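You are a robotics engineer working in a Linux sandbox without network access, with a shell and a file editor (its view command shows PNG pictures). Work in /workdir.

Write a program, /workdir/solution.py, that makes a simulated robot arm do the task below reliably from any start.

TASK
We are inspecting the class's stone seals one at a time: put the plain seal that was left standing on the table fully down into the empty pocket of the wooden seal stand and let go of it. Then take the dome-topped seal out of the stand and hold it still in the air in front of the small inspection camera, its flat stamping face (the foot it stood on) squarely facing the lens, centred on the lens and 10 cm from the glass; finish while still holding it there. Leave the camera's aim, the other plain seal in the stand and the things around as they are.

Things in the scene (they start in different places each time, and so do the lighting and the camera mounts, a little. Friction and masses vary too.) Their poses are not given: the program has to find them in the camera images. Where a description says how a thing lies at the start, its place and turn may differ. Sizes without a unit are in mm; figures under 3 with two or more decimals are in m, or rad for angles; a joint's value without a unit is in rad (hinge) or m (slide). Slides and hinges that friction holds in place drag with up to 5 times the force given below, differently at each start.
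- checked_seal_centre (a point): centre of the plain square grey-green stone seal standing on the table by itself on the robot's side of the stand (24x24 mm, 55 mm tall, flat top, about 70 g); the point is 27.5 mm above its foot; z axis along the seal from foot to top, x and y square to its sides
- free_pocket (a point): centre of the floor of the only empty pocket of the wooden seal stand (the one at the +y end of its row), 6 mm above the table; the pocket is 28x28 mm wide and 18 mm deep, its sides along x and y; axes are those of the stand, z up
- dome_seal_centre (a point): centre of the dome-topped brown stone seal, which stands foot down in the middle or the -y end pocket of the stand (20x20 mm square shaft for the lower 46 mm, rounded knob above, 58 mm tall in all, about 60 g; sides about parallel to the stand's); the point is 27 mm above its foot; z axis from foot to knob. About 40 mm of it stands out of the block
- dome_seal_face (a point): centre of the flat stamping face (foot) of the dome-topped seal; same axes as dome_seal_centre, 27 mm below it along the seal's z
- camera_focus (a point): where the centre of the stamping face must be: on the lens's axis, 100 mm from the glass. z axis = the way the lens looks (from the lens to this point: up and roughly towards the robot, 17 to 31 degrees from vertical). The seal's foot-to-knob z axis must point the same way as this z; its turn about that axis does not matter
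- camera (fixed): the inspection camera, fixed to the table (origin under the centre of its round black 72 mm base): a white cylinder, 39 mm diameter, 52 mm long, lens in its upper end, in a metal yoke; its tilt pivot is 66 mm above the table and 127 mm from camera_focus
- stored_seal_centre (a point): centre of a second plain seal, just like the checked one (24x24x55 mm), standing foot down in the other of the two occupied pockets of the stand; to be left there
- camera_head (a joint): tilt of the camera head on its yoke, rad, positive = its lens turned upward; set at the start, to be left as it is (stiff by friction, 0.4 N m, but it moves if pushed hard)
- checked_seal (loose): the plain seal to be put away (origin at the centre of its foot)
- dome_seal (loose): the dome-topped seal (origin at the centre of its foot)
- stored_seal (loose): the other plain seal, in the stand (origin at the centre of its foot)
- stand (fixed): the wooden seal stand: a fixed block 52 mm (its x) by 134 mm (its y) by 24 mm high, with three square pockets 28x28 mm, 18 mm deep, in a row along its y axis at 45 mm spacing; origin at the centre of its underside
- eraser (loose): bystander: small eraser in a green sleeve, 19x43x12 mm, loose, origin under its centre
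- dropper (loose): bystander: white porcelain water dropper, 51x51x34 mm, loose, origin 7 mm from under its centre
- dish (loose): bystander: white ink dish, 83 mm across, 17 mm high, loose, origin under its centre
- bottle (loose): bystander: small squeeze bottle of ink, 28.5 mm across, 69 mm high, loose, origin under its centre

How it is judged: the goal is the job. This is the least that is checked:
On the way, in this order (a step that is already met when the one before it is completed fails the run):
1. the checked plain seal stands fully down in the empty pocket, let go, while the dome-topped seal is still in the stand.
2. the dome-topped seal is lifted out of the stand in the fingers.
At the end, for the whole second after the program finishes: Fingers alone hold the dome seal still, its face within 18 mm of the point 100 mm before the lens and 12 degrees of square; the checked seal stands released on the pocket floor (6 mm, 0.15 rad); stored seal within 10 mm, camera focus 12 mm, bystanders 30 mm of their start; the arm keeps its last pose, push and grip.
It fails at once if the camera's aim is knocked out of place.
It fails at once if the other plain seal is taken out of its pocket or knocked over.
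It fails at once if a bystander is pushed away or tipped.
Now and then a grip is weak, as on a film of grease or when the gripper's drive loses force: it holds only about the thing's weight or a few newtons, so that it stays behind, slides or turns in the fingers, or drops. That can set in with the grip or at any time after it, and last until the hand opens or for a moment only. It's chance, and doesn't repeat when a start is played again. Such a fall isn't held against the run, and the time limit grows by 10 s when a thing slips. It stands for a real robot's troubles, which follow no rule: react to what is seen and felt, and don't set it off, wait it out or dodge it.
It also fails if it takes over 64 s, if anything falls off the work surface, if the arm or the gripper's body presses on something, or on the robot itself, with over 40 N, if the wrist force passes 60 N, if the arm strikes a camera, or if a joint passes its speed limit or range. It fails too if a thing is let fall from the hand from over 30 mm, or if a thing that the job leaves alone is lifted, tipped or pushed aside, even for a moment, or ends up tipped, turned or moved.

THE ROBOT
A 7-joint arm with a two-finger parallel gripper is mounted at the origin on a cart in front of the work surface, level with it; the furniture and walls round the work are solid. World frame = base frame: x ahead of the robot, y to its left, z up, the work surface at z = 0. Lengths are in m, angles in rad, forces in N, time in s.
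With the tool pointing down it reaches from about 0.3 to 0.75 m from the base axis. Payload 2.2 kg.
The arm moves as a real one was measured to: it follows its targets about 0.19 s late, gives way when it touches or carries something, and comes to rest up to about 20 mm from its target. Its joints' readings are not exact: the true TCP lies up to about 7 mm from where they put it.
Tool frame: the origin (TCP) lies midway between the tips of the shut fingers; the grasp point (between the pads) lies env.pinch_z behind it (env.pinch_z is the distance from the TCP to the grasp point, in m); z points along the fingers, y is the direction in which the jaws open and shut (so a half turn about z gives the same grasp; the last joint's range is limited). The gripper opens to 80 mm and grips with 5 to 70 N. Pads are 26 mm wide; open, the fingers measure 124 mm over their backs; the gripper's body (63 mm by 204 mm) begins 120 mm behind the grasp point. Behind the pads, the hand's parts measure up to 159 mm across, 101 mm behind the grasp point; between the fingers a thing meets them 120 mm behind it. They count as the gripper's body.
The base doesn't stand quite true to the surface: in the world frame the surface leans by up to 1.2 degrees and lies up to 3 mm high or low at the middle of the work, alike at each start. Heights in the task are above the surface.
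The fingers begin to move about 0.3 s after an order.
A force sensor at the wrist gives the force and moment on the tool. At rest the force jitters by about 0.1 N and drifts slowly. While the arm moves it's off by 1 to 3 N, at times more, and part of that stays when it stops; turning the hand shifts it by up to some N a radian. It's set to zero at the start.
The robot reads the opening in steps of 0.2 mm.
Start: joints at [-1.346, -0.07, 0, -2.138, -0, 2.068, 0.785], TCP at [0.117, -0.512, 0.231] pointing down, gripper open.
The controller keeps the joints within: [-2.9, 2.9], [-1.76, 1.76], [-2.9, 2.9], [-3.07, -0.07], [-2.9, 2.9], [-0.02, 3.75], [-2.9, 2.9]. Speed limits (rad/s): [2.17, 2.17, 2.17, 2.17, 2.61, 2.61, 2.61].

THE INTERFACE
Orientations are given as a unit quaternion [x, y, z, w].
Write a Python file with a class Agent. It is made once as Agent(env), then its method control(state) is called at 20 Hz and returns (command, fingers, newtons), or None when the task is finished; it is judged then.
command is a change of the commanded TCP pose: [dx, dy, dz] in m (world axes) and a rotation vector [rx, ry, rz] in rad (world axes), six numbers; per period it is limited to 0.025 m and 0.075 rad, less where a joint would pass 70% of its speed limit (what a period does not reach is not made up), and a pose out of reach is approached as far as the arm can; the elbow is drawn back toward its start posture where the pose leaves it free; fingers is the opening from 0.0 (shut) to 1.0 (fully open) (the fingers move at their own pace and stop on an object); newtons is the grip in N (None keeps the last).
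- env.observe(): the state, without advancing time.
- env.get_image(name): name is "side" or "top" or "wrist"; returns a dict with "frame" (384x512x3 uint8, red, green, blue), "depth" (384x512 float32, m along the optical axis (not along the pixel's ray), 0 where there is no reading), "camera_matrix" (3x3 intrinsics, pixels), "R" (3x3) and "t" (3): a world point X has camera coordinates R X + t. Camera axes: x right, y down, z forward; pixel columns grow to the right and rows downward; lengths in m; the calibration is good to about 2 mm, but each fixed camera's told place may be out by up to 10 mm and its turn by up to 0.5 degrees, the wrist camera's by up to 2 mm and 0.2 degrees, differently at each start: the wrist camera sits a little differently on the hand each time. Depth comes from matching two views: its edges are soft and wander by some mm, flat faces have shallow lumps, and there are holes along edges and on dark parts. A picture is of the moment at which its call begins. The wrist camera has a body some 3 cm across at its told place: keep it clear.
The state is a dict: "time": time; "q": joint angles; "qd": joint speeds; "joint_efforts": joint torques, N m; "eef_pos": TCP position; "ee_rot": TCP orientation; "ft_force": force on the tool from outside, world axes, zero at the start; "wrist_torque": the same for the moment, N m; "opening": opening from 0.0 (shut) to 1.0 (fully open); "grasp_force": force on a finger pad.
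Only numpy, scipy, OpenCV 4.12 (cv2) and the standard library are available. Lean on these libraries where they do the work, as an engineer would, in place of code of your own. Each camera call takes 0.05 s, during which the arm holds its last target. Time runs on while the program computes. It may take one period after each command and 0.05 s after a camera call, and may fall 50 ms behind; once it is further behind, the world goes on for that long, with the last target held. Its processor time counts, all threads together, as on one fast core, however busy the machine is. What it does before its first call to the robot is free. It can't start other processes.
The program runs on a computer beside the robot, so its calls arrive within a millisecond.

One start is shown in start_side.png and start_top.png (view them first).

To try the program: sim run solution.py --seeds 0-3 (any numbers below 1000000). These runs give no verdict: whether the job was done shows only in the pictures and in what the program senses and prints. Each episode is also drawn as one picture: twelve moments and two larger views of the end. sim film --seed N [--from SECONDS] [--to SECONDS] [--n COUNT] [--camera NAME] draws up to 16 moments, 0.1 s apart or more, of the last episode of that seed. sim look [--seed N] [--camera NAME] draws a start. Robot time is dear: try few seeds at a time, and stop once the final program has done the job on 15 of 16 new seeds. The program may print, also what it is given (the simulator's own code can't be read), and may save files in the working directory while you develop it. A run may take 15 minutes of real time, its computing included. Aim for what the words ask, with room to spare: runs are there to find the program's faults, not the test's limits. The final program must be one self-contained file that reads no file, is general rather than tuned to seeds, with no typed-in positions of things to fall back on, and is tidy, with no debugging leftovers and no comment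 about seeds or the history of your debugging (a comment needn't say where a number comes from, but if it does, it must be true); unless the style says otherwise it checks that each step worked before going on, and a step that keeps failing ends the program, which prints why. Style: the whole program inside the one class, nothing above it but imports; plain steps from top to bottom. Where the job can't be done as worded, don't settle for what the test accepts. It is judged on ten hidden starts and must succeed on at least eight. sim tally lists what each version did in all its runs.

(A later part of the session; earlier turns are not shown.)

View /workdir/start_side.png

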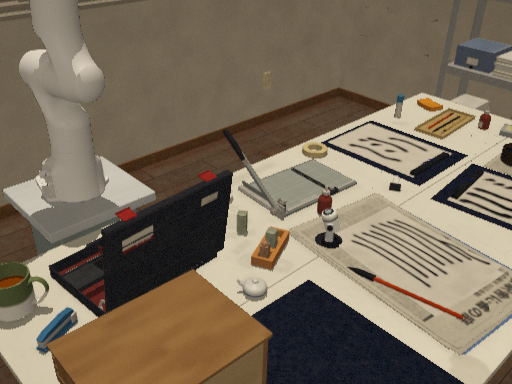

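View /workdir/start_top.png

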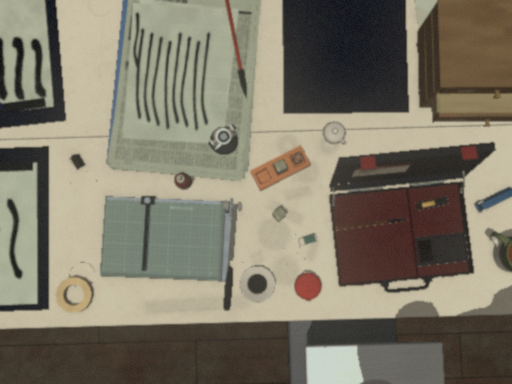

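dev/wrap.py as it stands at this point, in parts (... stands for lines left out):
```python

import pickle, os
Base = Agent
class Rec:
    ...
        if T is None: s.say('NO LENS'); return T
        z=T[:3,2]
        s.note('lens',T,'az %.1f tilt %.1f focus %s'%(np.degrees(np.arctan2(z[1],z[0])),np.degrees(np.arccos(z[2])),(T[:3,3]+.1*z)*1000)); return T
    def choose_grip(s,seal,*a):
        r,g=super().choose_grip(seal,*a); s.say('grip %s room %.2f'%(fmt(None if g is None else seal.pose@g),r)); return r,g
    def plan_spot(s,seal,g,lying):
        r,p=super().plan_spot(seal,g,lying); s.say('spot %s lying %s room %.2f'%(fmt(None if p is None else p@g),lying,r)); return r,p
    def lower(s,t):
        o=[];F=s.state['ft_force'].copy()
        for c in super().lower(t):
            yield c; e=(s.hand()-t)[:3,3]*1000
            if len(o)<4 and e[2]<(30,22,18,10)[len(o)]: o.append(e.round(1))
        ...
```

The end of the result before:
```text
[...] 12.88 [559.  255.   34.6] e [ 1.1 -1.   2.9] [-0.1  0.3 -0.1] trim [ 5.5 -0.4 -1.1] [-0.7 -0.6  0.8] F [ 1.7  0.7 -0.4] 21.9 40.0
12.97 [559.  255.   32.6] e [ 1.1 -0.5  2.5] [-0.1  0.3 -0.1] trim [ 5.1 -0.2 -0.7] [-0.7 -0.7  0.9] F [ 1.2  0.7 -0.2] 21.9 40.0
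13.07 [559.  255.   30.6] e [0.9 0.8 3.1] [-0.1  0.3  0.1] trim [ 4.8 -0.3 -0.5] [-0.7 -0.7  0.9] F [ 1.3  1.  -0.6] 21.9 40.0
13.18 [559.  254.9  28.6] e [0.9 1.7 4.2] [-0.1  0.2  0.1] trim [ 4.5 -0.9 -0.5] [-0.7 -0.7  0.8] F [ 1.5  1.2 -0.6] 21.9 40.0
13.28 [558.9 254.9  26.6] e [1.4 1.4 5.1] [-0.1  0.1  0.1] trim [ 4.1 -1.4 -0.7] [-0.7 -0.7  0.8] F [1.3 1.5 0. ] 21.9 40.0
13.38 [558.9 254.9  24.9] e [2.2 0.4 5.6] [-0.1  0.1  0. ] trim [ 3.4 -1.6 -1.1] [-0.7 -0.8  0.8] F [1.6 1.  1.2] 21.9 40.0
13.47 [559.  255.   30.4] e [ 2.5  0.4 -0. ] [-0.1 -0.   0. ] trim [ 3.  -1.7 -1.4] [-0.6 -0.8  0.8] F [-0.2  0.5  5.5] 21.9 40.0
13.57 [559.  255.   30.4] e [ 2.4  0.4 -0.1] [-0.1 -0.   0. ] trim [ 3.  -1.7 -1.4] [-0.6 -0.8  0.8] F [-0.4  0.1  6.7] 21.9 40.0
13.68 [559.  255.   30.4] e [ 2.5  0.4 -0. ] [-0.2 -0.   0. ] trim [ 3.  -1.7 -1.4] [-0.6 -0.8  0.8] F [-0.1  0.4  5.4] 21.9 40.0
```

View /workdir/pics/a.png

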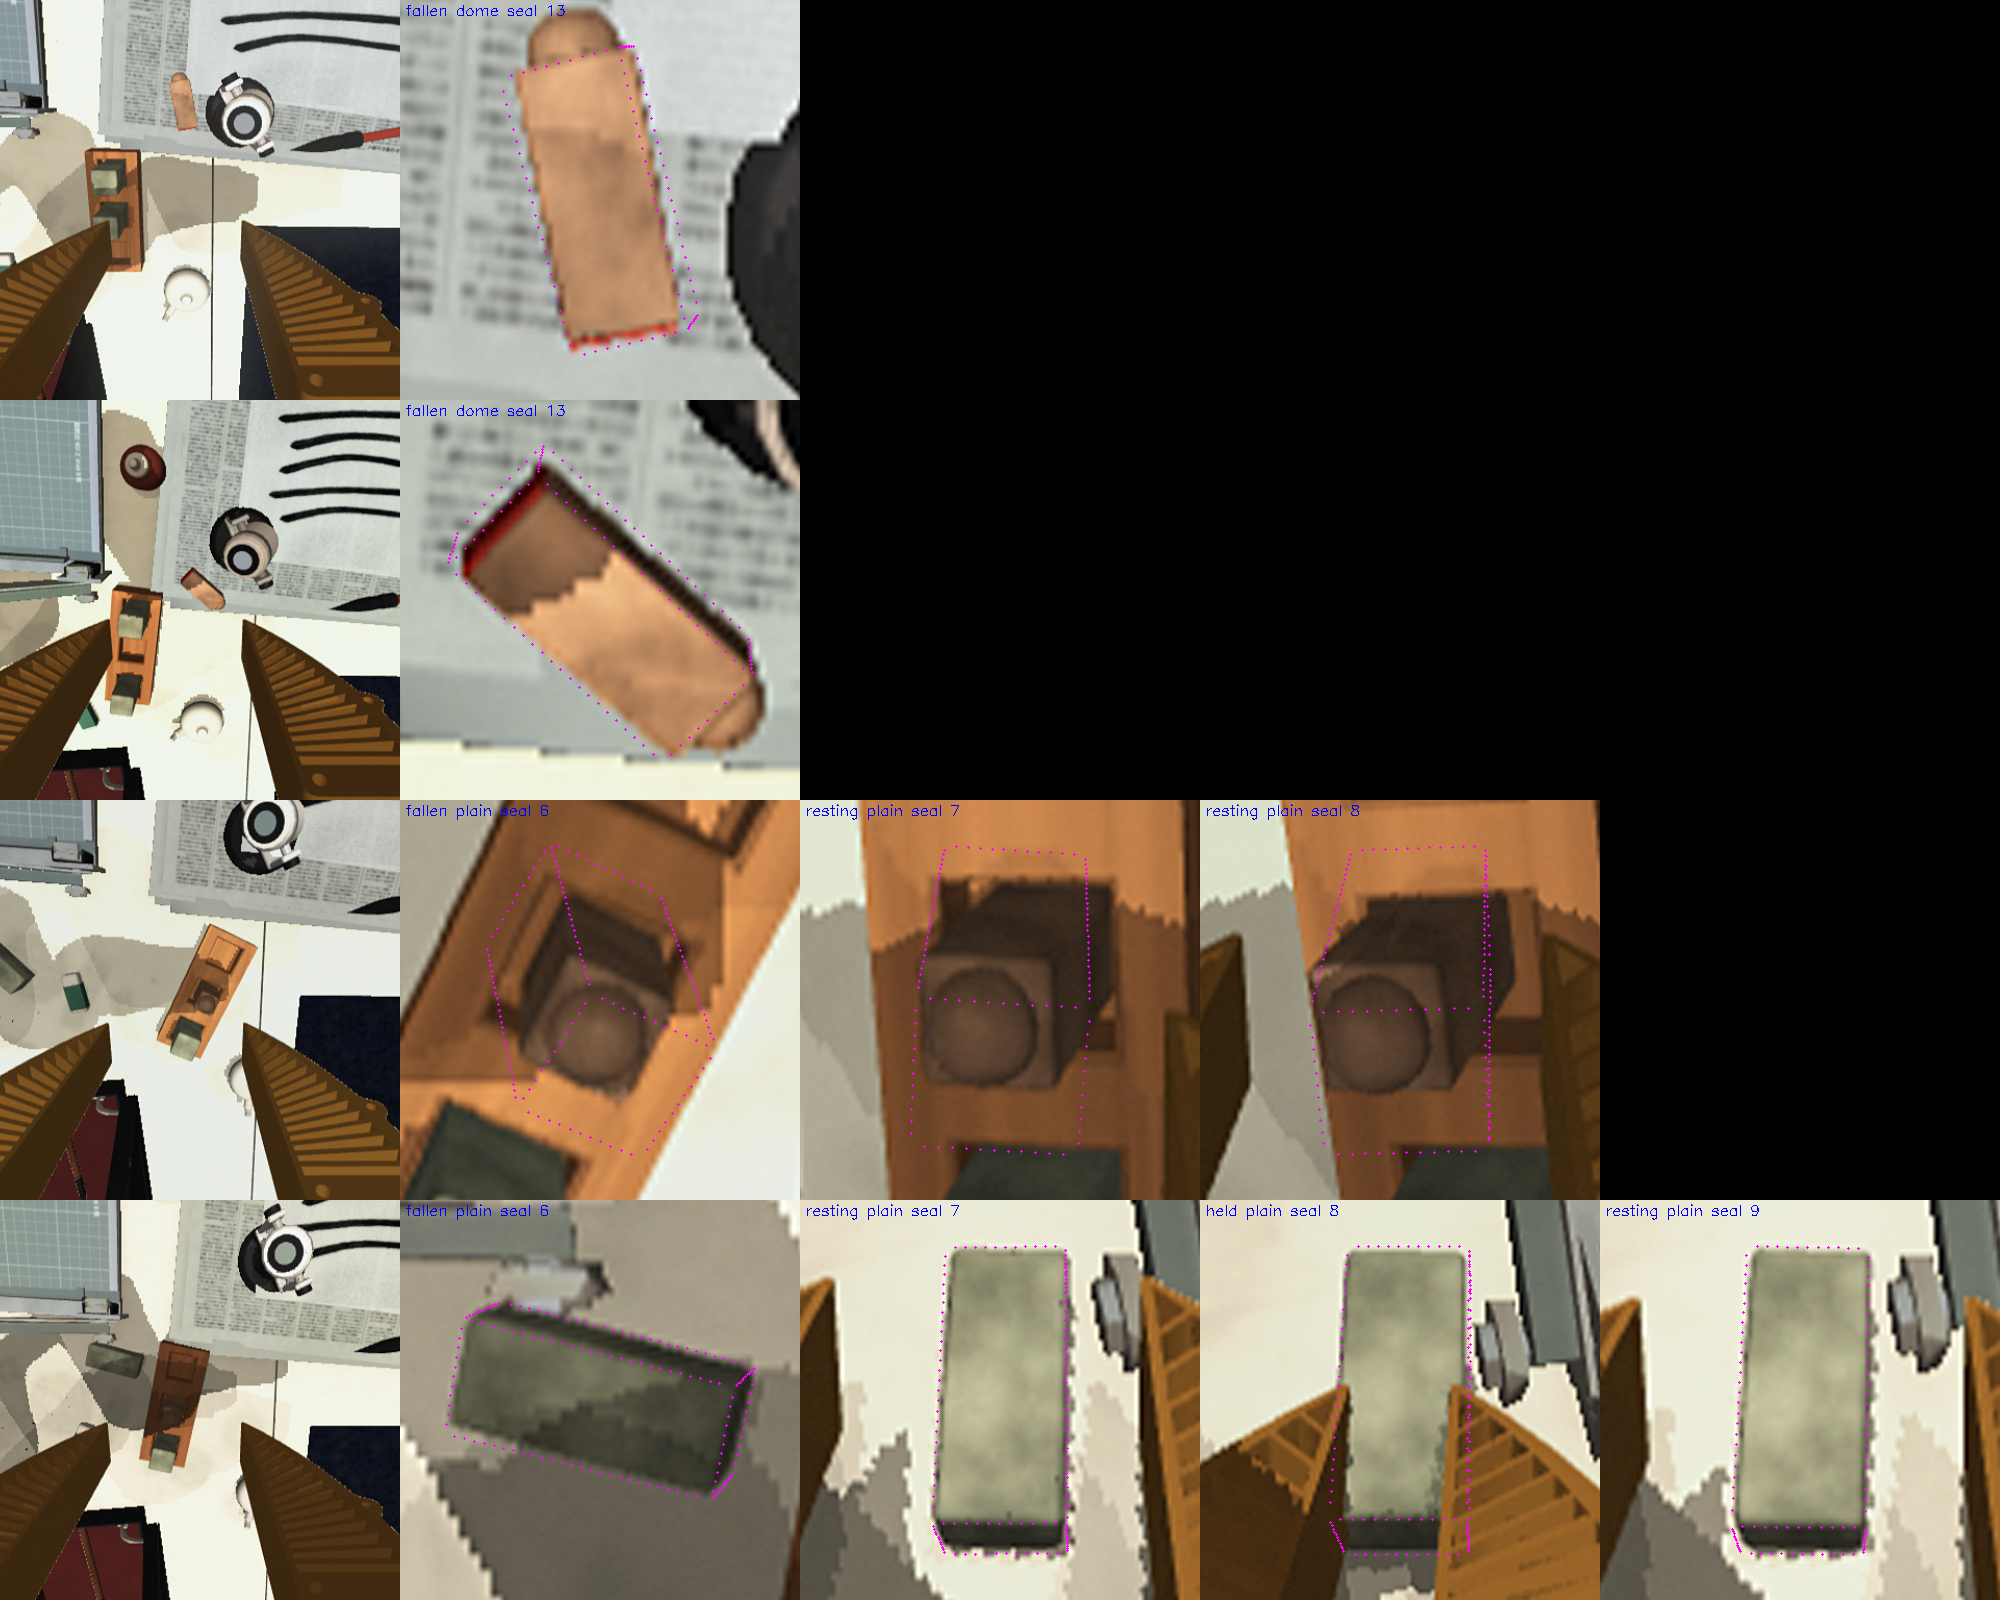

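```bash
cd /workdir; python3 - <<'E'
s=open('solution.py').read()
def sub(a,b,new):
    global s
    i=s.index(a);j=s.index(b,i);s=s[:i]+new+s[j:]
def rep(a,b):
    global s
    assert a in s,a
    s=s.replace(a,b)
sub("    def job(self):","    def survey",'''    def job(self):
        yield from self.survey()
        self.other = self.dome
        yield from self.persist(self.plain, self.put_plain_seal_away)
        self.other = self.plain
        yield from self.persist(self.dome, self.show_dome_seal)

''')
sub("    def put_plain_seal_away","    # ----------------------------------------------------------------- planning",'''    def put_plain_seal_away(self, seal):
        if not self.is_seated(seal.pose, self.pocket(1)):
            yield from self.pick(seal, self.upright_grip(seal))
            yield from self.put_in_pocket(seal, self.pocket(1))
            if not self.is_seated(seal.pose, self.pocket(1)):
                raise self.Mishap("it does not stand on the pocket's floor")
        self.say("the plain seal stands in its pocket")

    def show_dome_seal(self, seal):
        yield from self.pick(seal, self.upright_grip(seal))
        motion = self.move(self.shifted(self.goal(), 0.06), self.at_focus())
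        for _ in range(self.TRIES):
            yield from self.carry(seal, itertools.chain(motion, self.settle(0.002, 1.0), self.wait(0.3)), firmly=True)
            view = self.look()
            shift = self.update_held(view, seal)
            if shift > 0.007:
                raise self.Mishap("it has slid in the fingers")
            self.refresh_lens(view)
            face = self.inv(self.lens) @ view.hand @ self.held
            miss = np.linalg.norm(face[:3, 3] - [0, 0, self.GLASS_TO_FOCUS])
            slant = np.degrees(np.arccos(min(face[2, 2], 1.0)))
            if miss < 0.004 and slant < 3.0 and shift < 0.003 and len(self.lens_sightings) != 1:
                self.say(f"the dome seal faces the lens, {miss * 1000:.1f} mm and {slant:.1f} degrees off")
                return
            motion = self.move(self.at_focus())
        raise self.Mishap("it does not stay still before the lens")

    # ----------------------------------------------------------------- handling

    def pick(self, seal, grip):
        """Grip a resting seal and lift it higher than the stand's top."""
        self.gap = seal.width + grip.spare
        yield from self.travel(self.shifted(seal.pose @ grip.pose, 0.05))
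        view = self.look()
        seal.pose = self.fit_resting(view, seal, seal.pose)
        if self.agreement(view, seal, seal.pose) < 0.5:
            raise self.Mishap("it is not where it was seen")
        yield from self.move(seal.pose @ grip.pose, speed=0.07)
        yield from self.settle(0.002, 0.8)
        grasp = self.hand()
        yield from self.fingers(0.0)
        # The jaws centre and square the seal, but leave it where it was along the pads.
        self.held = self.inv(grip.pose)
        self.held[[0, 2], 3] = (self.inv(grasp) @ seal.pose)[[0, 2], 3]
        try:
            lift = self.move(self.shifted(self.goal(), 0.040), speed=0.06)
            yield from self.carry(seal, itertools.chain(lift, self.wait(0.15)), firmly=True)
            if self.update_held(self.look(), seal) > 0.007:
                raise self.Mishap("it slid in the fingers as it was lifted")
        except self.Mishap:
            if self.is_holding(seal):
                yield from self.halt(0.05)
                yield from self.carry(seal, self.lower(grasp))
                yield from self.release(seal, grip.spare)
            raise

    def put_in_pocket(self, seal, pocket):
        """Stand the held seal in a pocket, with the jaws across the row of pockets."""
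        seat = self.inv(self.stand) @ pocket @ self.pose(yaw=np.pi / 2)
        depth = self.STAND[2] - self.POCKET_FLOOR
        # If the foot keeps catching on the rim, the aim is nudged a little each way.
        for nudge in ((0, 0), (0, 0), (0.002, 0), (-0.002, 0), (0, 0.002), (0, -0.002)):
            above = self.shifted(self.stand @ seat @ self.inv(self.held), depth + 0.024)
            yield from self.carry(seal, self.travel(above))
            view = self.look()
            self.update_held(view, seal)
            self.stand = self.fit_stand(view, self.stand)
            if not self.fits_pocket(seal, pocket):
                raise self.Mishap("it has turned too far in the fingers")
            seated = self.stand @ seat @ self.pose([*nudge, 0]) @ self.inv(self.held)
            yield from self.carry(seal, self.lower(seated, rim=depth))
            view = self.look()
            self.update_held(view, seal)
            if self.is_seated(view.hand @ self.held, self.stand @ seat):
                return (yield from self.release(seal, 0.016))
            self.say(f"{seal.name}: it stopped short of the pocket's floor")
        raise self.Failure(f"the {seal.name} does not go into its pocket")

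    def put_on_table(self, seal, lying=False):
        place = self.plan_spot(seal, lying)
        yield from self.carry(seal, self.travel(self.shifted(place @ self.inv(self.held), 0.03)))
        self.update_held(self.look(), seal)
        yield from self.carry(seal, self.lower(place @ self.inv(self.held)))
        yield from self.release(seal, self.SPARE_OPENING)

    def release(self, seal, spare):
        """Let go, rise off the seal and see how it rests."""
        seal.pose, self.held = self.at_rest(self.hand() @ self.held), None
        yield from self.fingers(seal.width + spare)
        yield from self.move(self.shifted(self.goal(), 0.06))
        yield from self.wait(0.2)
        view = self.look()
        seal.pose = self.fit_resting(view, seal, seal.pose)
        if self.agreement(view, seal, seal.pose) < 0.6:
            raise self.Mishap("it did not stay as it was put down")

    def is_holding(self, seal):
        return (self.held is not None and self.state["grasp_force"] > 0.5
                and -0.008 < self.opening() - seal.width < 0.004)

    def carry(self, seal, motion, firmly=False):
        """Make a motion, breaking it off if the seal is lost (or, firmly, if the grip fades)."""
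        for command in motion:
            yield command
            if not self.is_holding(seal):
                raise self.Mishap("it is not between the fingers")
            if firmly and self.state["grasp_force"] < 0.3 * self.GRIP_NEWTONS:
                raise self.Mishap("the grip has gone weak")

    def update_held(self, view, seal):
        """Measure the seal's pose in the hand again; returns how far either end has shifted."""
        held = self.find_in_hand(view, seal)
        if held is None:
            return np.inf
        ends = np.array([[0, 0, 0], [0, 0, seal.height]])
        shifts, self.held = self.apply(held, ends) - self.apply(self.held, ends), held
        return np.linalg.norm(shifts, axis=1).max()

    def is_seated(self, pose, pocket):
        within = self.inv(pocket) @ pose
        return (abs(within[:3, 3]) < [0.007, 0.007, 0.004]).all() and within[2, 2] > np.cos(0.12)

    def fits_pocket(self, seal, pocket):
        """Whether the hand has room to put the seal into a pocket the way it now holds it."""
        hand = self.shifted(pocket @ self.pose(yaw=np.pi / 2) @ self.inv(self.held), 0.004)
        return hand[2, 2] < -np.cos(0.5) and self.room(hand[None], seal.width + 0.016)[0] > 0

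    # ----------------------------------------------------------------- recovery

    def recover(self, seal):
        """Get a seal that has slipped standing again, out of the hand and at a known pose."""
        if self.is_holding(seal):
            yield from self.wait(0.2)
        if self.is_holding(seal):
            self.update_held(self.look(), seal)
            if seal is self.dome and self.fits_pocket(seal, seal.home):
                yield from self.put_in_pocket(seal, seal.home)
            else:
                yield from self.put_on_table(seal, lying=self.held[2, 2] > -0.5)
        else:
            yield from self.search(seal)
        for _ in range(2):
            if seal.pose[2, 2] < np.cos(0.6):
                yield from self.stand_up(seal)

    def search(self, seal):
        """Find a lost seal: where it stood, else under the hand, else anywhere in sight from high up."""
        lost_at = (seal.pose if self.held is None else self.hand() @ self.held)[:3, 3]
        self.held = None
        if self.gap == 0:
            yield from self.fingers(seal.width + self.SPARE_OPENING)
        view = self.look()
        pose = self.fit_resting(view, seal, seal.pose)
        if self.agreement(view, seal, pose) > 0.9:
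            seal.pose = pose
            return
        pose = yield from self.look_for(seal, lost_at, 0.14)
        if pose is None:
            yield from self.travel(self.overview)
            pose = self.find_fallen(self.look(), seal, self.stand[:3, 3], 0.35)
        if pose is not None and np.linalg.norm(pose[:2, 3] - self.hand()[:2, 3]) > 0.09 or self.hand()[2, 3] > 0.2:
            pose = pose if pose is None else (yield from self.look_for(seal, self.middle(seal, pose), 0.06))
        if pose is None:
            raise self.Mishap("it cannot be found")
        # The plain seal's ends look alike; a toppled thing's foot stays nearer to where it fell.
        away = (self.middle(seal, pose) - lost_at)[:2] @ pose[:2, 2]
        if not seal.knob and pose[2, 2] < 0.3 and away < 0:
            pose = pose @ self.pose([0, 0, seal.height], roll=np.pi)
        seal.pose = pose
        self.say(f"{seal.name}: found, {np.degrees(np.arccos(pose[2, 2])):.0f} degrees from upright")

    def look_for(self, seal, place, reach):
        """Look down on a place from just short of it, so that the fingers do not hide it."""
        yield from self.move(self.shifted(self.goal(), max(0.08 - self.goal()[2, 3], 0)))
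        self.gap = self.FULL_OPENING
        yield from self.travel(self.pose([place[0], place[1] - 0.01, 0.17], yaw=np.pi / 2, roll=np.pi))
        view = self.look()
        self.stand = self.fit_stand(view, self.stand)
        return self.find_fallen(view, seal, place, reach)

    def stand_up(self, seal):
        """Take a lying seal with the hand leaning towards its top and stand it on the table.

        If there is no room to lean that way, it is only laid down somewhere that has room.
        """
        grip = self.choose_grip(seal, [0.040, 0.046], np.radians([45, 55]), np.radians(45))
        cramped = grip is None or grip.room < 0.35
        if cramped:
            grip = self.choose_grip(seal, [0.020, 0.028, 0.036], np.radians(np.arange(45, 136, 15)), np.pi / 2)
        if grip is None:
            raise self.Failure(f"the {seal.name} lies where the fingers cannot get at it")
        yield from self.pick(seal, grip)
        yield from self.put_on_table(seal, lying=self.held[2, 2] > -0.5)

''')
sub("    def at_rest","    def room(",'''    def middle(self, seal, pose):
        return self.apply(pose, np.array([0, 0, seal.height / 2]))

    def at_rest(self, pose):
        """The pose that a seal rocks into when let go, on the face that is most nearly down."""
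        axis = np.argmax(abs(pose[2, :3]))
        up = [0, 0, np.sign(pose[2, axis])]
        return self.moved(pose, np.r_[0, 0, 0, Rotation.align_vectors([up], [pose[:3, axis]])[0].as_rotvec()])

    def grip_pose(self, height, lean):
        """The hand's pose in the seal's frame; a positive lean is towards the wrist camera."""
        return self.pose([0, 0, height], pitch=lean, roll=np.pi) @ self.pose([0, 0, self.env.pinch_z])

    def upright_grip(self, seal):
        grip = self.choose_grip(seal, [seal.pinch, seal.pinch + 0.006], [0.0, 0.12, 0.24], 0.0)
        if grip is None:
            raise self.Failure(f"there is no room to grip the {seal.name}")
        return grip

    def choose_grip(self, seal, heights, leans, best_lean):
        """The roomiest plain grip, or None if there is none; turns the seal's frame to suit it."""
        corners = np.mgrid[-1:2:2, -1:2:2, 0:2].reshape(3, -1).T * [seal.width / 2, seal.width / 2, seal.shaft]
        ground = self.apply(seal.pose, corners)[:, 2].min()
        options = []
        for side, height, lean, way in itertools.product(range(4), heights, leans, (1, -1)):
            frame = seal.pose @ self.pose(yaw=side * np.pi / 2)
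            pose = self.grip_pose(height, lean * way)
            hand = frame @ pose
            if abs(hand[2, 1]) > 0.71 or hand[2, 2] > -0.6:
                continue
            # The hand is drawn back if its fingertips would touch the ground.
            sunk = max(ground + 0.004 + 0.012 * abs(hand[2, 0]) - hand[2, 3], 0)
            pose = pose @ self.pose([0, 0, sunk / hand[2, 2]])
            merit = 0.3 * hand[1, 0] - 0.4 * abs(lean - best_lean) - 0.05 * (way < 0) - 0.1 * (height != heights[0])
            for spare in (self.SPARE_OPENING, self.SPARE_OPENING / 2):
                room = self.room((frame @ pose)[None], seal.width + spare)[0]
                if room > 0:
                    options.append(SimpleNamespace(frame=frame, pose=pose, spare=spare, room=room,
                                                   merit=merit + room + 10 * spare))
        if not options:
            return None
        grip = max(options, key=lambda option: option.merit)
        seal.pose = grip.frame
        return grip

    def plan_spot(self, seal, lying):
        """A bare place for the held seal, with room to put it down and to take it up again."""
        grid = np.mgrid[-0.12:0.121:0.02, -0.12:0.121:0.02, 0:1].reshape(3, -1).T + self.plain.home[:3, 3]
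        spots = grid[self.highest_near(grid, 0.044) < 0.007]
        grip = self.inv(self.held)
        if lying:
            way = np.sign(-grip[0, 2])
            attitude = self.pose([way * seal.height / 2, 0, seal.width / 2], pitch=-way * np.pi / 2)
            next_grip = self.grip_pose(0.040, way * np.pi / 4) @ self.pose([0, 0, -0.02])
        else:
            attitude, next_grip = np.eye(4), self.grip_pose(seal.pinch, 0.0)
        turns = np.array([self.pose(yaw=yaw) @ attitude for yaw in np.arange(0, 6.2, np.pi / 8)])
        places = np.tile(turns, (len(spots), 1, 1))
        places[:, :3, 3] += np.repeat(spots, len(turns), axis=0)
        if len(places):
            gap = seal.width + self.SPARE_OPENING
            rooms = np.minimum(self.room(places @ grip, gap), self.room(places @ next_grip, gap))
            distance = np.linalg.norm(places[:, :2, 3] - self.hand()[:2, 3], axis=1)
            best = np.argmax(rooms + 0.15 * (places @ grip)[:, 1, 0] - 0.5 * distance)
            if rooms[best] > 0.2:
                return places[best]
        raise self.Failure(f"there is no room to put the {seal.name} down")

''')
rep("self.push = [1.0, 1.0, 0.5, 0.4, 0.4, 0.4]","self.push = [0.6, 0.6, 0.4, 0.3, 0.3, 0.3]")
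rep("rate = [3.5, 3.5, 2.5, 1.5, 1.5, 1.5]","rate = [2.8, 2.8, 2.0, 1.2, 1.2, 1.2]")
sub("    def lower(","    def fingers(",'''    def lower(self, target, rim=None):
        """Line up over the target and sink until something is touched, at most to just below it.

        Just above a rim (given as its height over the target) it creeps while it is off line.
        """
        start, rest = self.goal(), self.state["ft_force"][2]
        height, bottom = start[2, 3], target[2, 3] - 0.005
        for i in itertools.count(1):
            error = (self.hand() - target)[:3, 3]
            astray = rim is not None and rim < error[2] < rim + 0.010 and np.hypot(*error[:2]) > 0.0012
            height -= (0.005 if astray else 0.02) * self.PERIOD
            goal = self.blend(start, target, min(i / 6, 1.0))
            goal[2, 3] = max(height, bottom)
            yield self.command(goal)
            if height < bottom - 0.006 or i > 6 and self.state["ft_force"][2] - rest > 3.5:
                break
        yield from self.halt(0.25)

    def halt(self, seconds):
        """Stop rising or sinking."""
        goal = self.goal()
        goal[2, 3] = self.hand()[2, 3]
        self.goals.extend([self.table @ goal] * self.goals.maxlen)
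        yield from self.wait(seconds)

''')
sub("    def refresh_lens","    def map_surroundings",'''    def refresh_lens(self, view):
        """Average the lens's pose over the close views that agree with what is known of it."""
        lens = self.find_lens(view)
        if lens is not None:
            within = self.inv(self.lens) @ lens
            if np.linalg.norm(within[:3, 3]) < 0.015 and within[2, 2] > np.cos(0.25):
                self.lens_sightings.append(lens[:3, 2:].T)
                self.lens = self.aimed(*np.mean(self.lens_sightings, axis=0)[::-1])

''')
rep('''        normal *= np.sign(normal[2])
        lens = self.pose(centre, yaw=np.arctan2(normal[1], normal[0]), pitch=np.arccos(normal[2]))
''','''        lens = self.aimed(centre, normal * np.sign(normal[2]))
''')
rep('''    @staticmethod
    def inv(''','''    def aimed(self, position, axis):
        return self.pose(position, yaw=np.arctan2(axis[1], axis[0]), pitch=np.arctan2(np.hypot(*axis[:2]), axis[2]))

    @staticmethod
    def inv(''')
rep("        self.held = None\n        self.table","        self.held = None\n        self.lens_sightings = []\n        self.table")
rep('''        return self.obstacles.query(self.apply(self.inv(self.stand), points), distance_upper_bound=0.11)[0]
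''','''        """Distance to the charted things and to the seal that is not being handled."""
        charted = self.obstacles.query(self.apply(self.inv(self.stand), points), distance_upper_bound=0.11)[0]
        return np.minimum(charted, self.seal_distance(self.other, self.apply(self.inv(self.other.pose), points)))
''')
rep('''        if seal is self.dome:
            new &= self.seal_distance(self.plain, self.apply(self.inv(self.plain.pose), points[fresh])) > 0.008
''','''        new &= self.seal_distance(self.other, self.apply(self.inv(self.other.pose), points[fresh])) > 0.012
''')
rep("                return self.right_way_round(view, seal, best[1])","                flat = self.at_rest(best[1])\n                pose = flat if np.linalg.norm(self.offset(flat, best[1])[3:]) < 0.22 else best[1]\n                pose[:3, 3] += self.middle(seal, best[1]) - self.middle(seal, pose)\n                return self.fit_resting(view, seal, pose)")
sub("    def right_way_round","    def agreement","")
rep('''        upright = guess[2, 2] > 0.7
        return self.fit_seal(view, seal, guess, [0.004, 0.004, 0.003, 0.1 * (not upright), 0, 0.1 * upright])''','''        """Refine the place of a resting seal and its turn about the vertical."""
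        turn = 0.1 * np.eye(3)[np.argmax(abs(guess[2, :3]))]
        return self.fit_seal(view, seal, guess, [0.004, 0.004, 0.003, *turn])''')
rep("cells = np.argwhere(self.chart > 0.009)","cells = np.argwhere(self.chart > 0.011)")
rep("    TRIES = 5","    TRIES = 6")
rep("        if pose is not None and np.linalg.norm(pose[:2, 3] - self.hand()[:2, 3]) > 0.09 or self.hand()[2, 3] > 0.2:\n            pose = pose if pose is None else (yield from self.look_for(seal, self.middle(seal, pose), 0.06))\n",
"        if pose is not None and np.linalg.norm(self.middle(seal, pose) - self.hand()[:3, 3]) > 0.19:\n            pose = yield from self.look_for(seal, self.middle(seal, pose), 0.06)\n")
rep('''        cramped = grip is None or grip.room < 0.35
        if cramped:''','''        if grip is None or grip.room < 0.35:''')
rep("np.radians([45, 55])","np.radians([45, 52])")
open('solution.py','w').write(s)
w=open('dev/wrap.py').read()
i=w.index("    def choose_grip");j=w.index("        o=[]")
w=w[:i]+'''    def choose_grip(s,seal,*a):
        g=super().choose_grip(seal,*a); s.say('grip '+('None' if g is None else '%s room %.2f spare %.3f'%(fmt(seal.pose@g.pose),g.room,g.spare))); return g
    def plan_spot(s,seal,lying):
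        p=super().plan_spot(seal,lying); s.say('spot %s lying %s'%(fmt(p@s.inv(s.held)),lying)); return p
    def lower(s,t,**k):
'''+w[j:].replace("super().lower(t)","super().lower(t,**k)")
w=w.replace("import pickle, os","import pickle, os, warnings\nwarnings.filterwarnings('ignore',message='Gimbal')")
open('dev/wrap.py','w').write(w)
E
cd dev; python3 - <<'E'
from ov import *
for k in (248438,220648,249925,217607,257309):
    log=load(k)[1];print(k,[(round(l[0]['time'],2),round(l[0]['grasp_force'])) for l in log if 0.3<l[0]['grasp_force']<39][:60])
a,log,ims,ev=load(217607);save('b.png',cv2.resize(ims[6]['frame'][110:200,40:130,::-1],None,fx=7,fy=7,interpolation=2))
E
bash go.sh 4-5 dev/d_dome.py;  bash go.sh 6-7 dev/d_plain.py
```

View /workdir/pics/b.png

```text
248438 [(8.07, 22), (18.87, 15), (19.07, 36), (19.12, 29), (19.17, 28), (19.22, 28), (19.27, 28), (19.32, 28), (19.37, 28), (19.42, 28), (19.47, 28), (19.52, 28), (19.57, 28), (19.62, 28), (19.67, 28), (19.72, 28), (19.77, 28), (19.82, 28), (19.87, 28), (19.92, 28), (19.97, 28), (20.02, 28), (20.07, 28), (20.12, 28), (20.17, 28), (20.22, 28), (20.27, 28), (20.32, 28), (20.37, 28), (20.47, 28), (20.52, 28), (20.57, 28), (20.62, 28), (20.67, 28), (20.72, 28), (20.77, 28), (20.82, 28), (20.87, 28), (20.92, 28), (20.97, 28), (21.02, 28), (21.07, 28), (21.12, 28), (21.17, 28), (21.22, 28), (21.27, 28), (21.32, 28), (21.37, 28), (21.42, 28), (21.47, 28), (21.52, 28), (21.57, 28), (21.62, 28), (21.67, 28), (21.72, 28), (21.77, 28), (21.82, 28), (21.87, 28), (21.92, 28), (21.97, 28)]
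220648 [(8.45, 19), (8.65, 34), (8.7, 30), (8.75, 29), (8.8, 29), (8.85, 29), (8.9, 29), (8.95, 29), (9.0, 29), (9.05, 29), (9.1, 29), (9.15, 29), (9.2, 29), (9.25, 29), (9.3, 29), (9.35, 29), (9.4, 29), (9.45, 29), (9.5, 29), (9.55, 29), (9.6, 29), (9.65, 29), (9.7, 29), (9.75, 29), (9.85, 29), (9.9, 29), (9.95, 29), (10.0, 29), (10.05, 29), (10.1, 29), (10.15, 29), (10.2, 29), (10.25, 29), (10.3, 29), (10.35, 29), (10.4, 29), (10.45, 29), (17.18, 1), (17.23, 3), (17.27, 2), (17.32, 2), (17.38, 1), (17.43, 1), (17.48, 2), (17.52, 2), (17.57, 2), (17.62, 2), (17.68, 2), (17.73, 2), (17.77, 2), (17.82, 2), (17.88, 2), (17.93, 2), (17.98, 2), (18.02, 3), (18.07, 3), (18.12, 3), (18.18, 3), (18.23, 3), (18.27, 3)]
249925 [(8.32, 22), (17.57, 1), (17.62, 1), (18.43, 15), (20.82, 1)]
217607 [(8.27, 20), (10.52, 0), (16.33, 4), (16.38, 0), (16.58, 0), (16.63, 1), (16.68, 1), (16.73, 1), (16.78, 1), (16.83, 1), (16.88, 1), (16.93, 1), (16.98, 1), (17.03, 1), (17.08, 1), (17.13, 1), (17.18, 1), (17.23, 1), (17.28, 1), (17.33, 1), (17.38, 1), (17.43, 1), (17.48, 3), (17.53, 3), (17.58, 4), (17.63, 7), (17.68, 5), (17.78, 39), (18.33, 2), (18.43, 3), (18.48, 6), (18.53, 3), (18.58, 4), (18.63, 3), (18.68, 3), (18.73, 3), (18.78, 3), (18.83, 3), (18.88, 3)]
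257309 [(8.44, 19), (18.54, 14), (18.74, 30), (18.79, 5), (18.84, 3), (18.89, 3), (18.94, 3), (18.99, 3), (19.04, 3), (19.09, 3), (19.14, 3), (19.19, 3), (19.24, 3), (19.29, 3), (19.34, 3), (19.39, 3), (19.44, 3), (19.49, 3), (19.54, 3), (19.59, 3), (19.64, 3), (19.69, 3), (19.74, 3), (19.79, 3), (19.84, 3), (19.89, 3), (19.94, 3), (19.99, 3), (20.04, 3), (20.09, 3), (20.14, 0), (20.19, 3), (20.24, 8), (20.29, 3), (20.34, 2), (20.39, 2), (20.44, 2), (20.49, 1), (20.54, 1), (20.59, 1), (20.64, 1), (20.69, 1), (20.74, 1), (20.79, 1), (20.84, 0), (24.14, 14)]
seed 4: ran (54.43 s, 0.88 s of it while the program computed)
  peaks (forces smoothed over 0.04 s; joint_speed as a share of its limit): {'wrist_N': 6.01, 'joint_speed': 0.7}
  printed:
      4.1 s  stand [558.3 206.9  -0.1] [-1.  0.  0.]
      4.1 s  resting dome seal [557.  162.7   3.3] [1.3 0.  0. ] agr 0.95
      4.1 s  resting plain seal [381.  181.9  -0.1] [48.1  0.   0. ] agr 0.97
      4.1 s  lens az -152.0 tilt 18.0 focus [655.82 292.17 186.2 ]
      4.1 s  grip [381.  181.9  24. ] [ 48.1   0.  180. ] room 1.00 spare 0.024
      6.6 s  resting plain seal [379.9 186.9   0.8] [45.3  0.   0. ] agr 1.00
      7.9 s    close err [-1.7  0.2 -0.9]
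      9.8 s  held plain seal [  1.4  -1.3 -22.3] [-0. -0.  0.] open 21.9 F 40.0 agr 1.00
     11.3 s  held plain seal [  1.5  -1.3 -22.6] [-0.  -0.1  0. ] open 21.9 F 40.0 agr 1.00
     11.3 s  stand [558.9 211.    2.1] [-1.1  0.   0. ]
     14.4 s    lower [-3.9  0.6 29.1] [-1.6 -0.2 21.9] [ 0.  -0.  17.9] [ 1.1 -0.   8.9] end [2.2 0.9 0.6] F [-0.5 -0.2  1.8]
     14.4 s  held plain seal [  1.5  -1.2 -22.4] [-0.  -0.2  0. ] open 21.9 F 40.0 agr 0.99
     16.0 s  resting plain seal [561.9 256.    8.2] [89.3  0.   0. ] agr 1.00
     16.0 s  the plain seal stands in its pocket
     16.0 s  grip [557.1 160.5  32.5] [ 91.3   6.9 180. ] room 1.00 spare 0.024
     17.4 s  resting dome seal [558.1 165.9   5.7] [86.5  0.   0. ] agr 1.00
     18.9 s    close err [-0.1 -0.2  0.9]
     20.8 s  held dome seal [  5.6  -1.6 -28.3] [ 0.  -6.2 -0. ] open 17.6 F 40.0 agr 0.98
     21.5 s  FORCED DROP
     21.9 s  dome seal: the grip has gone weak
     23.1 s  resting dome seal [558.1 165.9   5.7] [86.5  0.   0. ] agr 0.00
     24.6 s  stand [558.5 209.3   2.2] [-1.2  0.   0. ]
     24.6 s  resting dome seal [629.3 298.1  18.5] [104.3  90.    0. ] agr 1.00
     24.6 s  fallen dome seal [629.3 298.1  18.5] [104.3  90.    0. ] axis [-0.25  0.97  0.  ] agr 1.00
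     24.6 s  dome seal: found, 90 degrees from upright
     24.6 s  grip [619.2 337.9  19.9] [104.3  38.  180. ] room 1.00 spare 0.024
     26.5 s  resting dome seal [631.1 300.1  23.4] [104.5  90.    0. ] agr 1.00
     28.3 s    close err [-0.7 -1.4  0.8]
     30.2 s  held dome seal [-30.1  -1.4 -25.8] [-0.  51.7  0. ] open 16.8 F 40.0 agr 0.93
     30.2 s  spot [379.6 240.4  39.5] [ 90.  -51.7 180. ] lying False
     33.5 s  held dome seal [-30.3  -1.4 -25.8] [-0.  50.7 -0. ] open 16.8 F 40.0 agr 0.91
     35.6 s    lower [ 1.8 -1.3 26.8] [-0.1  0.6 20.6] [-0.9 -0.  17.6] [-3.2  0.2  9.9] end [ 0.8  1.3 -0.7] F [-0.3 -0.   0.2]
     37.1 s  resting dome seal [381.4 243.1  -1.7] [90.4  0.   0. ] agr 1.00
     37.1 s  grip [381.4 243.1  21.4] [ 90.4   0.  180. ] room 1.00 spare 0.024
     38.7 s  resting dome seal [382.8 240.6  -0.2] [90.7  0.   0. ] agr 1.00
     39.9 s    close err [ 0.5  1.1 -0.9]
     42.9 s    lower [ 4.6 -1.  29.1] [ 0.3 -3.1 21.6] [-1.8 -4.3 16.3] [ 0.2 -0.8  9.5] end [1.2 0.2 4.5] F [-0.4 -0.5  2.4]
     44.5 s  resting dome seal [385.3 241.    0.5] [91.5  0.   0. ] agr 0.99
     44.5 s  dome seal: the grip has gone weak
     44.5 s  resting dome seal [385.4 240.7  -0.3] [90.9  0.   0. ] agr 1.00
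     44.5 s  grip [385.4 240.7  22.8] [ 90.9   0.  180. ] room 1.00 spare 0.024
     45.2 s  resting dome seal [385.7 241.1   0.1] [89.9  0.   0. ] agr 1.00
     46.4 s    close err [ 1.1 -0.6 -0.7]
     48.3 s  held dome seal [  1.1  -1.6 -21.5] [ 0.  -2.3  0. ] open 17.0 F 40.0 agr 0.98
     51.6 s  held dome seal [  1.   -1.4 -21.6] [ 0.  -2.3 -0. ] open 17.0 F 40.0 agr 0.97
     51.6 s  lens az -150.9 tilt 17.1 focus [657.41 294.94 188.95]
     53.0 s  held dome seal [  0.9  -1.5 -21.6] [ 0.  -2.1  0. ] open 17.0 F 40.0 agr 0.98
     53.0 s  lens az -139.3 tilt 15.7 focus [662.62 291.4  189.68]
     53.0 s  the dome seal faces the lens, 2.6 mm and 2.4 degrees off
    /workdir/data/r_249925.pkl
seed 5: stopped at 64.00 s: out of time (64.0 s, 0.79 s of it while the program computed)
  peaks (forces smoothed over 0.04 s; joint_speed as a share of its limit): {'wrist_N': 5.74, 'joint_speed': 0.7}
  printed:
      4.1 s  stand [524.3 231.3  -0.6] [-8.3  0.   0. ]
      4.1 s  resting dome seal [523.7 232.    3.4] [-7.1  0.   0. ] agr 1.00
      4.1 s  resting plain seal [414.4 190.5  -0.4] [53.  0.  0.] agr 1.00
      4.1 s  lens az -158.6 tilt 26.0 focus [593.42 328.51 178.95]
      4.1 s  grip [414.4 190.5  23.7] [ 53.   0. 180.] room 1.00 spare 0.024
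      6.5 s  resting plain seal [414.8 192.5  -1. ] [52.2  0.   0. ] agr 1.00
      7.7 s    close err [-1.7  0.2 -0.9]
      9.6 s  held plain seal [  0.8  -1.6 -23.2] [-0.  -0.1 -0. ] open 21.9 F 40.0 agr 1.00
     11.3 s  held plain seal [  0.8  -1.6 -23.3] [-0.  -0.3 -0. ] open 21.9 F 40.0 agr 1.00
     11.3 s  stand [524.8 234.9  -0.1] [-8.1  0.   0. ]
     14.3 s    lower [-3.1 -2.  28.9] [-0.4 -0.6 21.9] [ 0.8 -0.1 17.5] [1.7 0.4 9.1] end [2.2 0.7 0.1] F [-1.  -0.9  5.7]
     14.3 s  held plain seal [ -0.9  -1.5 -23.1] [-0.   1.8  0. ] open 21.9 F 40.0 agr 1.00
     15.9 s  resting plain seal [533.6 279.8   6.2] [81.9  0.   0. ] agr 1.00
     15.9 s  the plain seal stands in its pocket
     15.9 s  grip [523.7 232.   26.5] [ 82.9   0.  180. ] room 1.00 spare 0.024
     17.0 s  resting dome seal [525.4 235.7   3.6] [73.6  0.   0. ] agr 1.00
     18.8 s    close err [-0.1 -1.6  0.3]
     20.7 s  held dome seal [  2.1  -1.8 -22.9] [-0.  -0.1 -0. ] open 17.6 F 40.0 agr 0.97
     22.5 s  FORCED DROP
     22.9 s  dome seal: the grip has gone weak
     24.1 s  resting dome seal [525.4 235.7   3.6] [73.6  0.   0. ] agr 0.00
     26.0 s  stand [525.  234.1   0.5] [-8.3  0.   0. ]
     26.0 s  resting dome seal [591.4 316.9  18.1] [81.3 69.5 85.3] agr 0.99
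     26.0 s  fallen dome seal [591.4 316.9  18.1] [81.3 69.5 85.3] axis [ 1.   -0.07  0.03] agr 0.99
     26.0 s  dome seal: found, 88 degrees from upright
     26.0 s  grip None
     26.0 s  grip [613.5 317.6  12.5] [170.3  15.7 158.8] room 1.00 spare 0.012
     28.7 s  resting dome seal [590.1 320.5  17.8] [-98.7 -69.5 -86.1] agr 1.00
     30.5 s    close err [-1.5 -0.5  0.8]
     32.2 s  held dome seal [19.3 -1.5 12.7] [-180.   -73.1 -180. ] open 17.6 F 39.9 agr 1.00
     32.2 s  spot [372.9 157.4   3.1] [ 90.   16.9 180. ] lying True
     35.8 s  held dome seal [18.9 -1.5 12.5] [180.  -73.5 180. ] open 17.6 F 39.9 agr 1.00
     37.8 s    lower [ 2.9  4.3 27.3] [-0.7 -0.6 21.5] [-0.8 -0.4 17.2] [-1.4 -0.8  9.4] end [-0.3 -0.2 -0.2] F [-0.1 -0.8  1.9]
     39.3 s  resting dome seal [373.8 178.8   9.3] [ 90.2 -90.    0. ] agr 1.00
     39.3 s  grip [374.  136.3  11.8] [  90.2  -45.  -180. ] room 1.00 spare 0.024
     42.5 s  resting dome seal [372.5 181.    8.6] [ 89.2 -90.    0. ] agr 1.00
     44.3 s    close err [ 3.2  2.  -2.1]
     46.2 s  held dome seal [ 29.1   0.5 -27.7] [  0.  -45.7  -0. ] open 16.8 F 39.7 agr 0.97
     46.2 s  spot [414.4 209.8  39.8] [ 45.   45.7 180. ] lying False
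     51.0 s  held dome seal [ 28.9   0.6 -28.4] [  0.  -44.7   0. ] open 16.8 F 39.7 agr 0.97
     53.1 s    lower [ 6.1  0.8 26.7] [ 5.6  1.  21.2] [ 3.7 -0.6 17.7] [ 0.3 -0.8  9.8] end [-1.1 -0.8  0.8] F [0.2 0.6 3.9]
     54.6 s  resting dome seal [411.8 210.1  -0.2] [45.1  0.   0. ] agr 1.00
     54.6 s  grip [411.8 210.1  22.9] [ 45.1   0.  180. ] room 1.00 spare 0.024
     56.5 s  resting dome seal [410.7 211.3  -1.9] [45.2  0.   0. ] agr 1.00
     58.4 s    close err [ 5.7  0.9 -1.3]
     60.3 s  held dome seal [ -3.8  -0.2 -21.5] [0. 1. 0.] open 17.7 F 40.0 agr 1.00
     63.3 s  held dome seal [ -3.3  -0.2 -21.7] [-0.   0.4  0. ] open 17.7 F 40.0 agr 1.00
     63.3 s  lens az -156.3 tilt 26.0 focus [593.04 329.7  179.94]
seed 4 drawn, picture: /workdir/pics/film_25_4.png
seed 5 drawn, picture: /workdir/pics/film_25_5.png
2 run
seed 6: ran (54.43 s, 0.72 s of it while the program computed)
  peaks (forces smoothed over 0.04 s; joint_speed as a share of its limit): {'wrist_N': 39.15, 'joint_speed': 0.55}
  printed:
      4.1 s  stand [600.4 189.8   0.2] [-25.8   0.    0. ]
      4.1 s  resting dome seal [602.7 190.3   4.2] [-26.   0.   0.] agr 1.00
      4.1 s  resting plain seal [407.7 143.2   1.4] [48.5  0.   0. ] agr 0.95
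      4.1 s  lens az -152.8 tilt 28.3 focus [601.   316.23 177.03]
      4.1 s  grip [407.7 143.2  25.5] [ 48.5   0.  180. ] room 1.00 spare 0.024
      6.6 s  resting plain seal [406.7 148.    1.6] [48.4  0.   0. ] agr 1.00
      8.0 s    close err [-1.1  0.2 -0.9]
      9.9 s  held plain seal [  1.3  -1.8 -22.6] [-0.  -0.8 -0. ] open 21.7 F 40.0 agr 1.00
     10.5 s  FORCED DROP
     10.8 s  plain seal: it is not between the fingers
     11.7 s  resting plain seal [407.7 143.8   2.4] [41.3  0.   0. ] agr 0.54
     13.7 s  stand [600.7 194.5   0. ] [-25.4   0.    0. ]
     13.7 s  resting plain seal [385.  256.3  13. ] [-63.7  90.    0. ] agr 1.00
     13.7 s  fallen plain seal [385.  256.3  13. ] [-63.7  90.    0. ] axis [ 0.44 -0.9   0.  ] agr 1.00
     13.7 s  plain seal: found, 90 degrees from upright
     13.7 s  grip None
     13.7 s  grip [400.5 224.9   5. ] [116.3   0.  180. ] room 1.00 spare 0.024
     15.4 s  resting plain seal [411.1 210.3  14.3] [116.6  90.    0. ] agr 1.00
     16.9 s    close err [-1.1  0.  -0.3]
     18.8 s  held plain seal [-19.8  -1.8   9.1] [180.   89.3 180. ] open 21.7 F 40.0 agr 1.00
     18.8 s  spot [383.1  76.9   4.6] [ 67.5  -0.7 180. ] lying True
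     20.8 s  plain seal: the hand did not get where it was sent
     21.0 s  held plain seal [-19.2  -1.6   8.5] [-0. 89. -0.] open 21.7 F 40.0 agr 1.00
     21.0 s  spot [383.   76.1   4.5] [ 67.5   1.  180. ] lying True
     22.1 s  plain seal: the hand did not get where it was sent
     22.3 s  held plain seal [-18.7  -1.6   7.6] [-0.  85.2 -0. ] open 21.7 F 40.0 agr 1.00
     22.3 s  spot [382.5  75.    4.2] [ 67.5   4.8 180. ] lying True
     23.3 s  plain seal: the hand did not get where it was sent
     23.5 s  held plain seal [-7.5 -1.9  0.6] [-0.  48.4 -0. ] open 21.7 F 40.0 agr 1.00
     23.5 s  spot [385.7  68.7   6.6] [ 90.  -48.4 180. ] lying False
     27.7 s  held plain seal [-7.3 -1.8  0.7] [-0.  48.2 -0. ] open 21.7 F 40.0 agr 1.00
     29.7 s    lower [-3.6 -0.9 28.9] [-3.4  0.1 21.6] [-1.7 -0.6 17.1] [-0.9  0.  10. ] end [0.5 0.5 5. ] F [-1.7 -2.   2.7]
     31.2 s  resting plain seal [390.1  62.9   3.4] [87.7  0.   0. ] agr 1.00
     31.2 s  grip [390.1  62.9  27.5] [  87.7    0.  -180. ] room 1.00 spare 0.024
     33.2 s  resting plain seal [391.3  63.5   5.3] [93.1  0.   0. ] agr 0.99
     35.0 s    close err [-2.2  0.4 -0.2]
     36.9 s  held plain seal [  0.8  -1.8 -23.7] [ 0.  -0.6  0. ] open 21.7 F 40.0 agr 1.00
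     40.5 s  held plain seal [  0.   -1.7 -23.7] [0. 0. 0.] open 21.7 F 40.0 agr 1.00
     40.5 s  stand [600.1 193.4   3. ] [-25.4   0.    0. ]
     43.5 s    lower [ 1.  -1.3 29.9] [-0.9 -0.8 22. ] [-0.3 -0.5 17.7] [-0.1  0.1  9.2] end [0.4 0.1 0.7] F [-0.2 -0.2  3. ]
     43.5 s  held plain seal [  1.5  -1.6 -23.9] [ 0.  -1.3  0. ] open 21.7 F 40.0 agr 1.00
     45.1 s  resting plain seal [619.7 233.1   9.1] [65.4  0.   0. ] agr 1.00
     45.1 s  the plain seal stands in its pocket
     45.1 s  grip [602.7 190.3  33.3] [ 64.   0. 180.] room 1.00 spare 0.024
     46.1 s  resting dome seal [600.5 193.5   7. ] [63.2  0.   0. ] agr 1.00
     47.6 s    close err [-0.8 -0.9 -0.8]
     49.5 s  held dome seal [  1.6  -1.7 -27.9] [-0.  -0.4  0. ] open 17.6 F 40.0 agr 0.98
     52.1 s  held dome seal [  2.4  -1.6 -27.8] [-0.  -1.3  0. ] open 17.6 F 40.0 agr 1.00
     52.1 s  lens az -152.1 tilt 28.6 focus [598.92 318.25 178.65]
     53.0 s  held dome seal [  2.3  -1.6 -27.8] [-0.  -1.2 -0. ] open 17.6 F 40.0 agr 1.00
     53.0 s  lens az -150.1 tilt 27.9 focus [600.62 317.44 179.46]
     53.0 s  the dome seal faces the lens, 1.6 mm and 0.6 degrees off
    /workdir/data/r_217607.pkl
seed 7: ran (28.7 s, 0.65 s of it while the program computed)
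  peaks (forces smoothed over 0.04 s; joint_speed as a share of its limit): {'wrist_N': 4.29, 'joint_speed': 0.52}
  printed:
      4.1 s  stand [546.7 216.4  -0.5] [-13.   0.   0.]
      4.1 s  resting dome seal [547.  216.4   3. ] [-7.  0.  0.] agr 0.94
      4.1 s  resting plain seal [414.6 254.6  -1.1] [20.6  0.   0. ] agr 0.96
      4.1 s  lens az -153.7 tilt 22.3 focus [608.85 343.86 182.14]
      4.1 s  grip [414.6 254.6  23. ] [110.6   0.  180. ] room 1.00 spare 0.024
      6.6 s  resting plain seal [415.3 259.5  -1.2] [109.7   0.    0. ] agr 1.00
      8.0 s    close err [-1.3 -0.2 -0.9]
      9.9 s  held plain seal [  1.5  -0.9 -22.6] [0.  0.4 0. ] open 21.7 F 40.0 agr 0.95
     10.3 s  FORCED DROP
     10.7 s  plain seal: it is not between the fingers
     11.5 s  resting plain seal [417.4 257.9  -0.5] [115.3   0.    0. ] agr 0.34
     13.1 s  stand [546.9 220.3  -1.4] [-13.2   0.    0. ]
     13.1 s  resting plain seal [511.5 259.8  11.5] [162.9  90.    0. ] agr 1.00
     13.1 s  fallen plain seal [511.5 259.8  11.5] [162.9  90.    0. ] axis [-0.96  0.29 -0.  ] agr 1.00
     13.1 s  plain seal: found, 90 degrees from upright
     13.1 s  grip None
     13.1 s  grip [491.3 266.    9.5] [162.9 -30.  180. ] room 0.95 spare 0.024
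     15.3 s  resting plain seal [514.1 262.2  10. ] [162.9  90.    0. ] agr 1.00
     17.1 s    close err [-1.3  0.1  1.1]
     21.1 s    lower [ 0.8  0.6 29.1] [-2.2 -0.9 21.7] [-1.1 -0.7 16.8] [-0.6 -0.7  9.9] end [0.1 0.1 1.8] F [-0.3 -0.1  4.9]
     22.8 s  resting plain seal [514.9 262.3   9.8] [162.5  90.    0. ] agr 0.99
     22.8 s  plain seal: the grip has gone weak
     22.8 s  resting plain seal [514.8 262.1   9.9] [161.9  90.    0. ] agr 1.00
     22.8 s  grip None
     22.8 s  grip [494.6 268.7   5.1] [161.9 -15.  180. ] room 0.98 spare 0.024
     23.9 s  resting plain seal [514.3 263.1  10.5] [162.3  90.    0. ] agr 1.00
     25.4 s    close err [-1.3  0.7 -0.4]
     27.4 s  held plain seal [-19.9  -0.9  11.6] [-180.    73.4 -180. ] open 20.7 F 40.0 agr 0.95
     27.4 s  giving up: there is no room to put the plain seal down
    /workdir/data/r_220648.pkl
seed 6 drawn, picture: /workdir/pics/film_27_6.png
seed 7 drawn, picture: /workdir/pics/film_27_7.png
2 run
```

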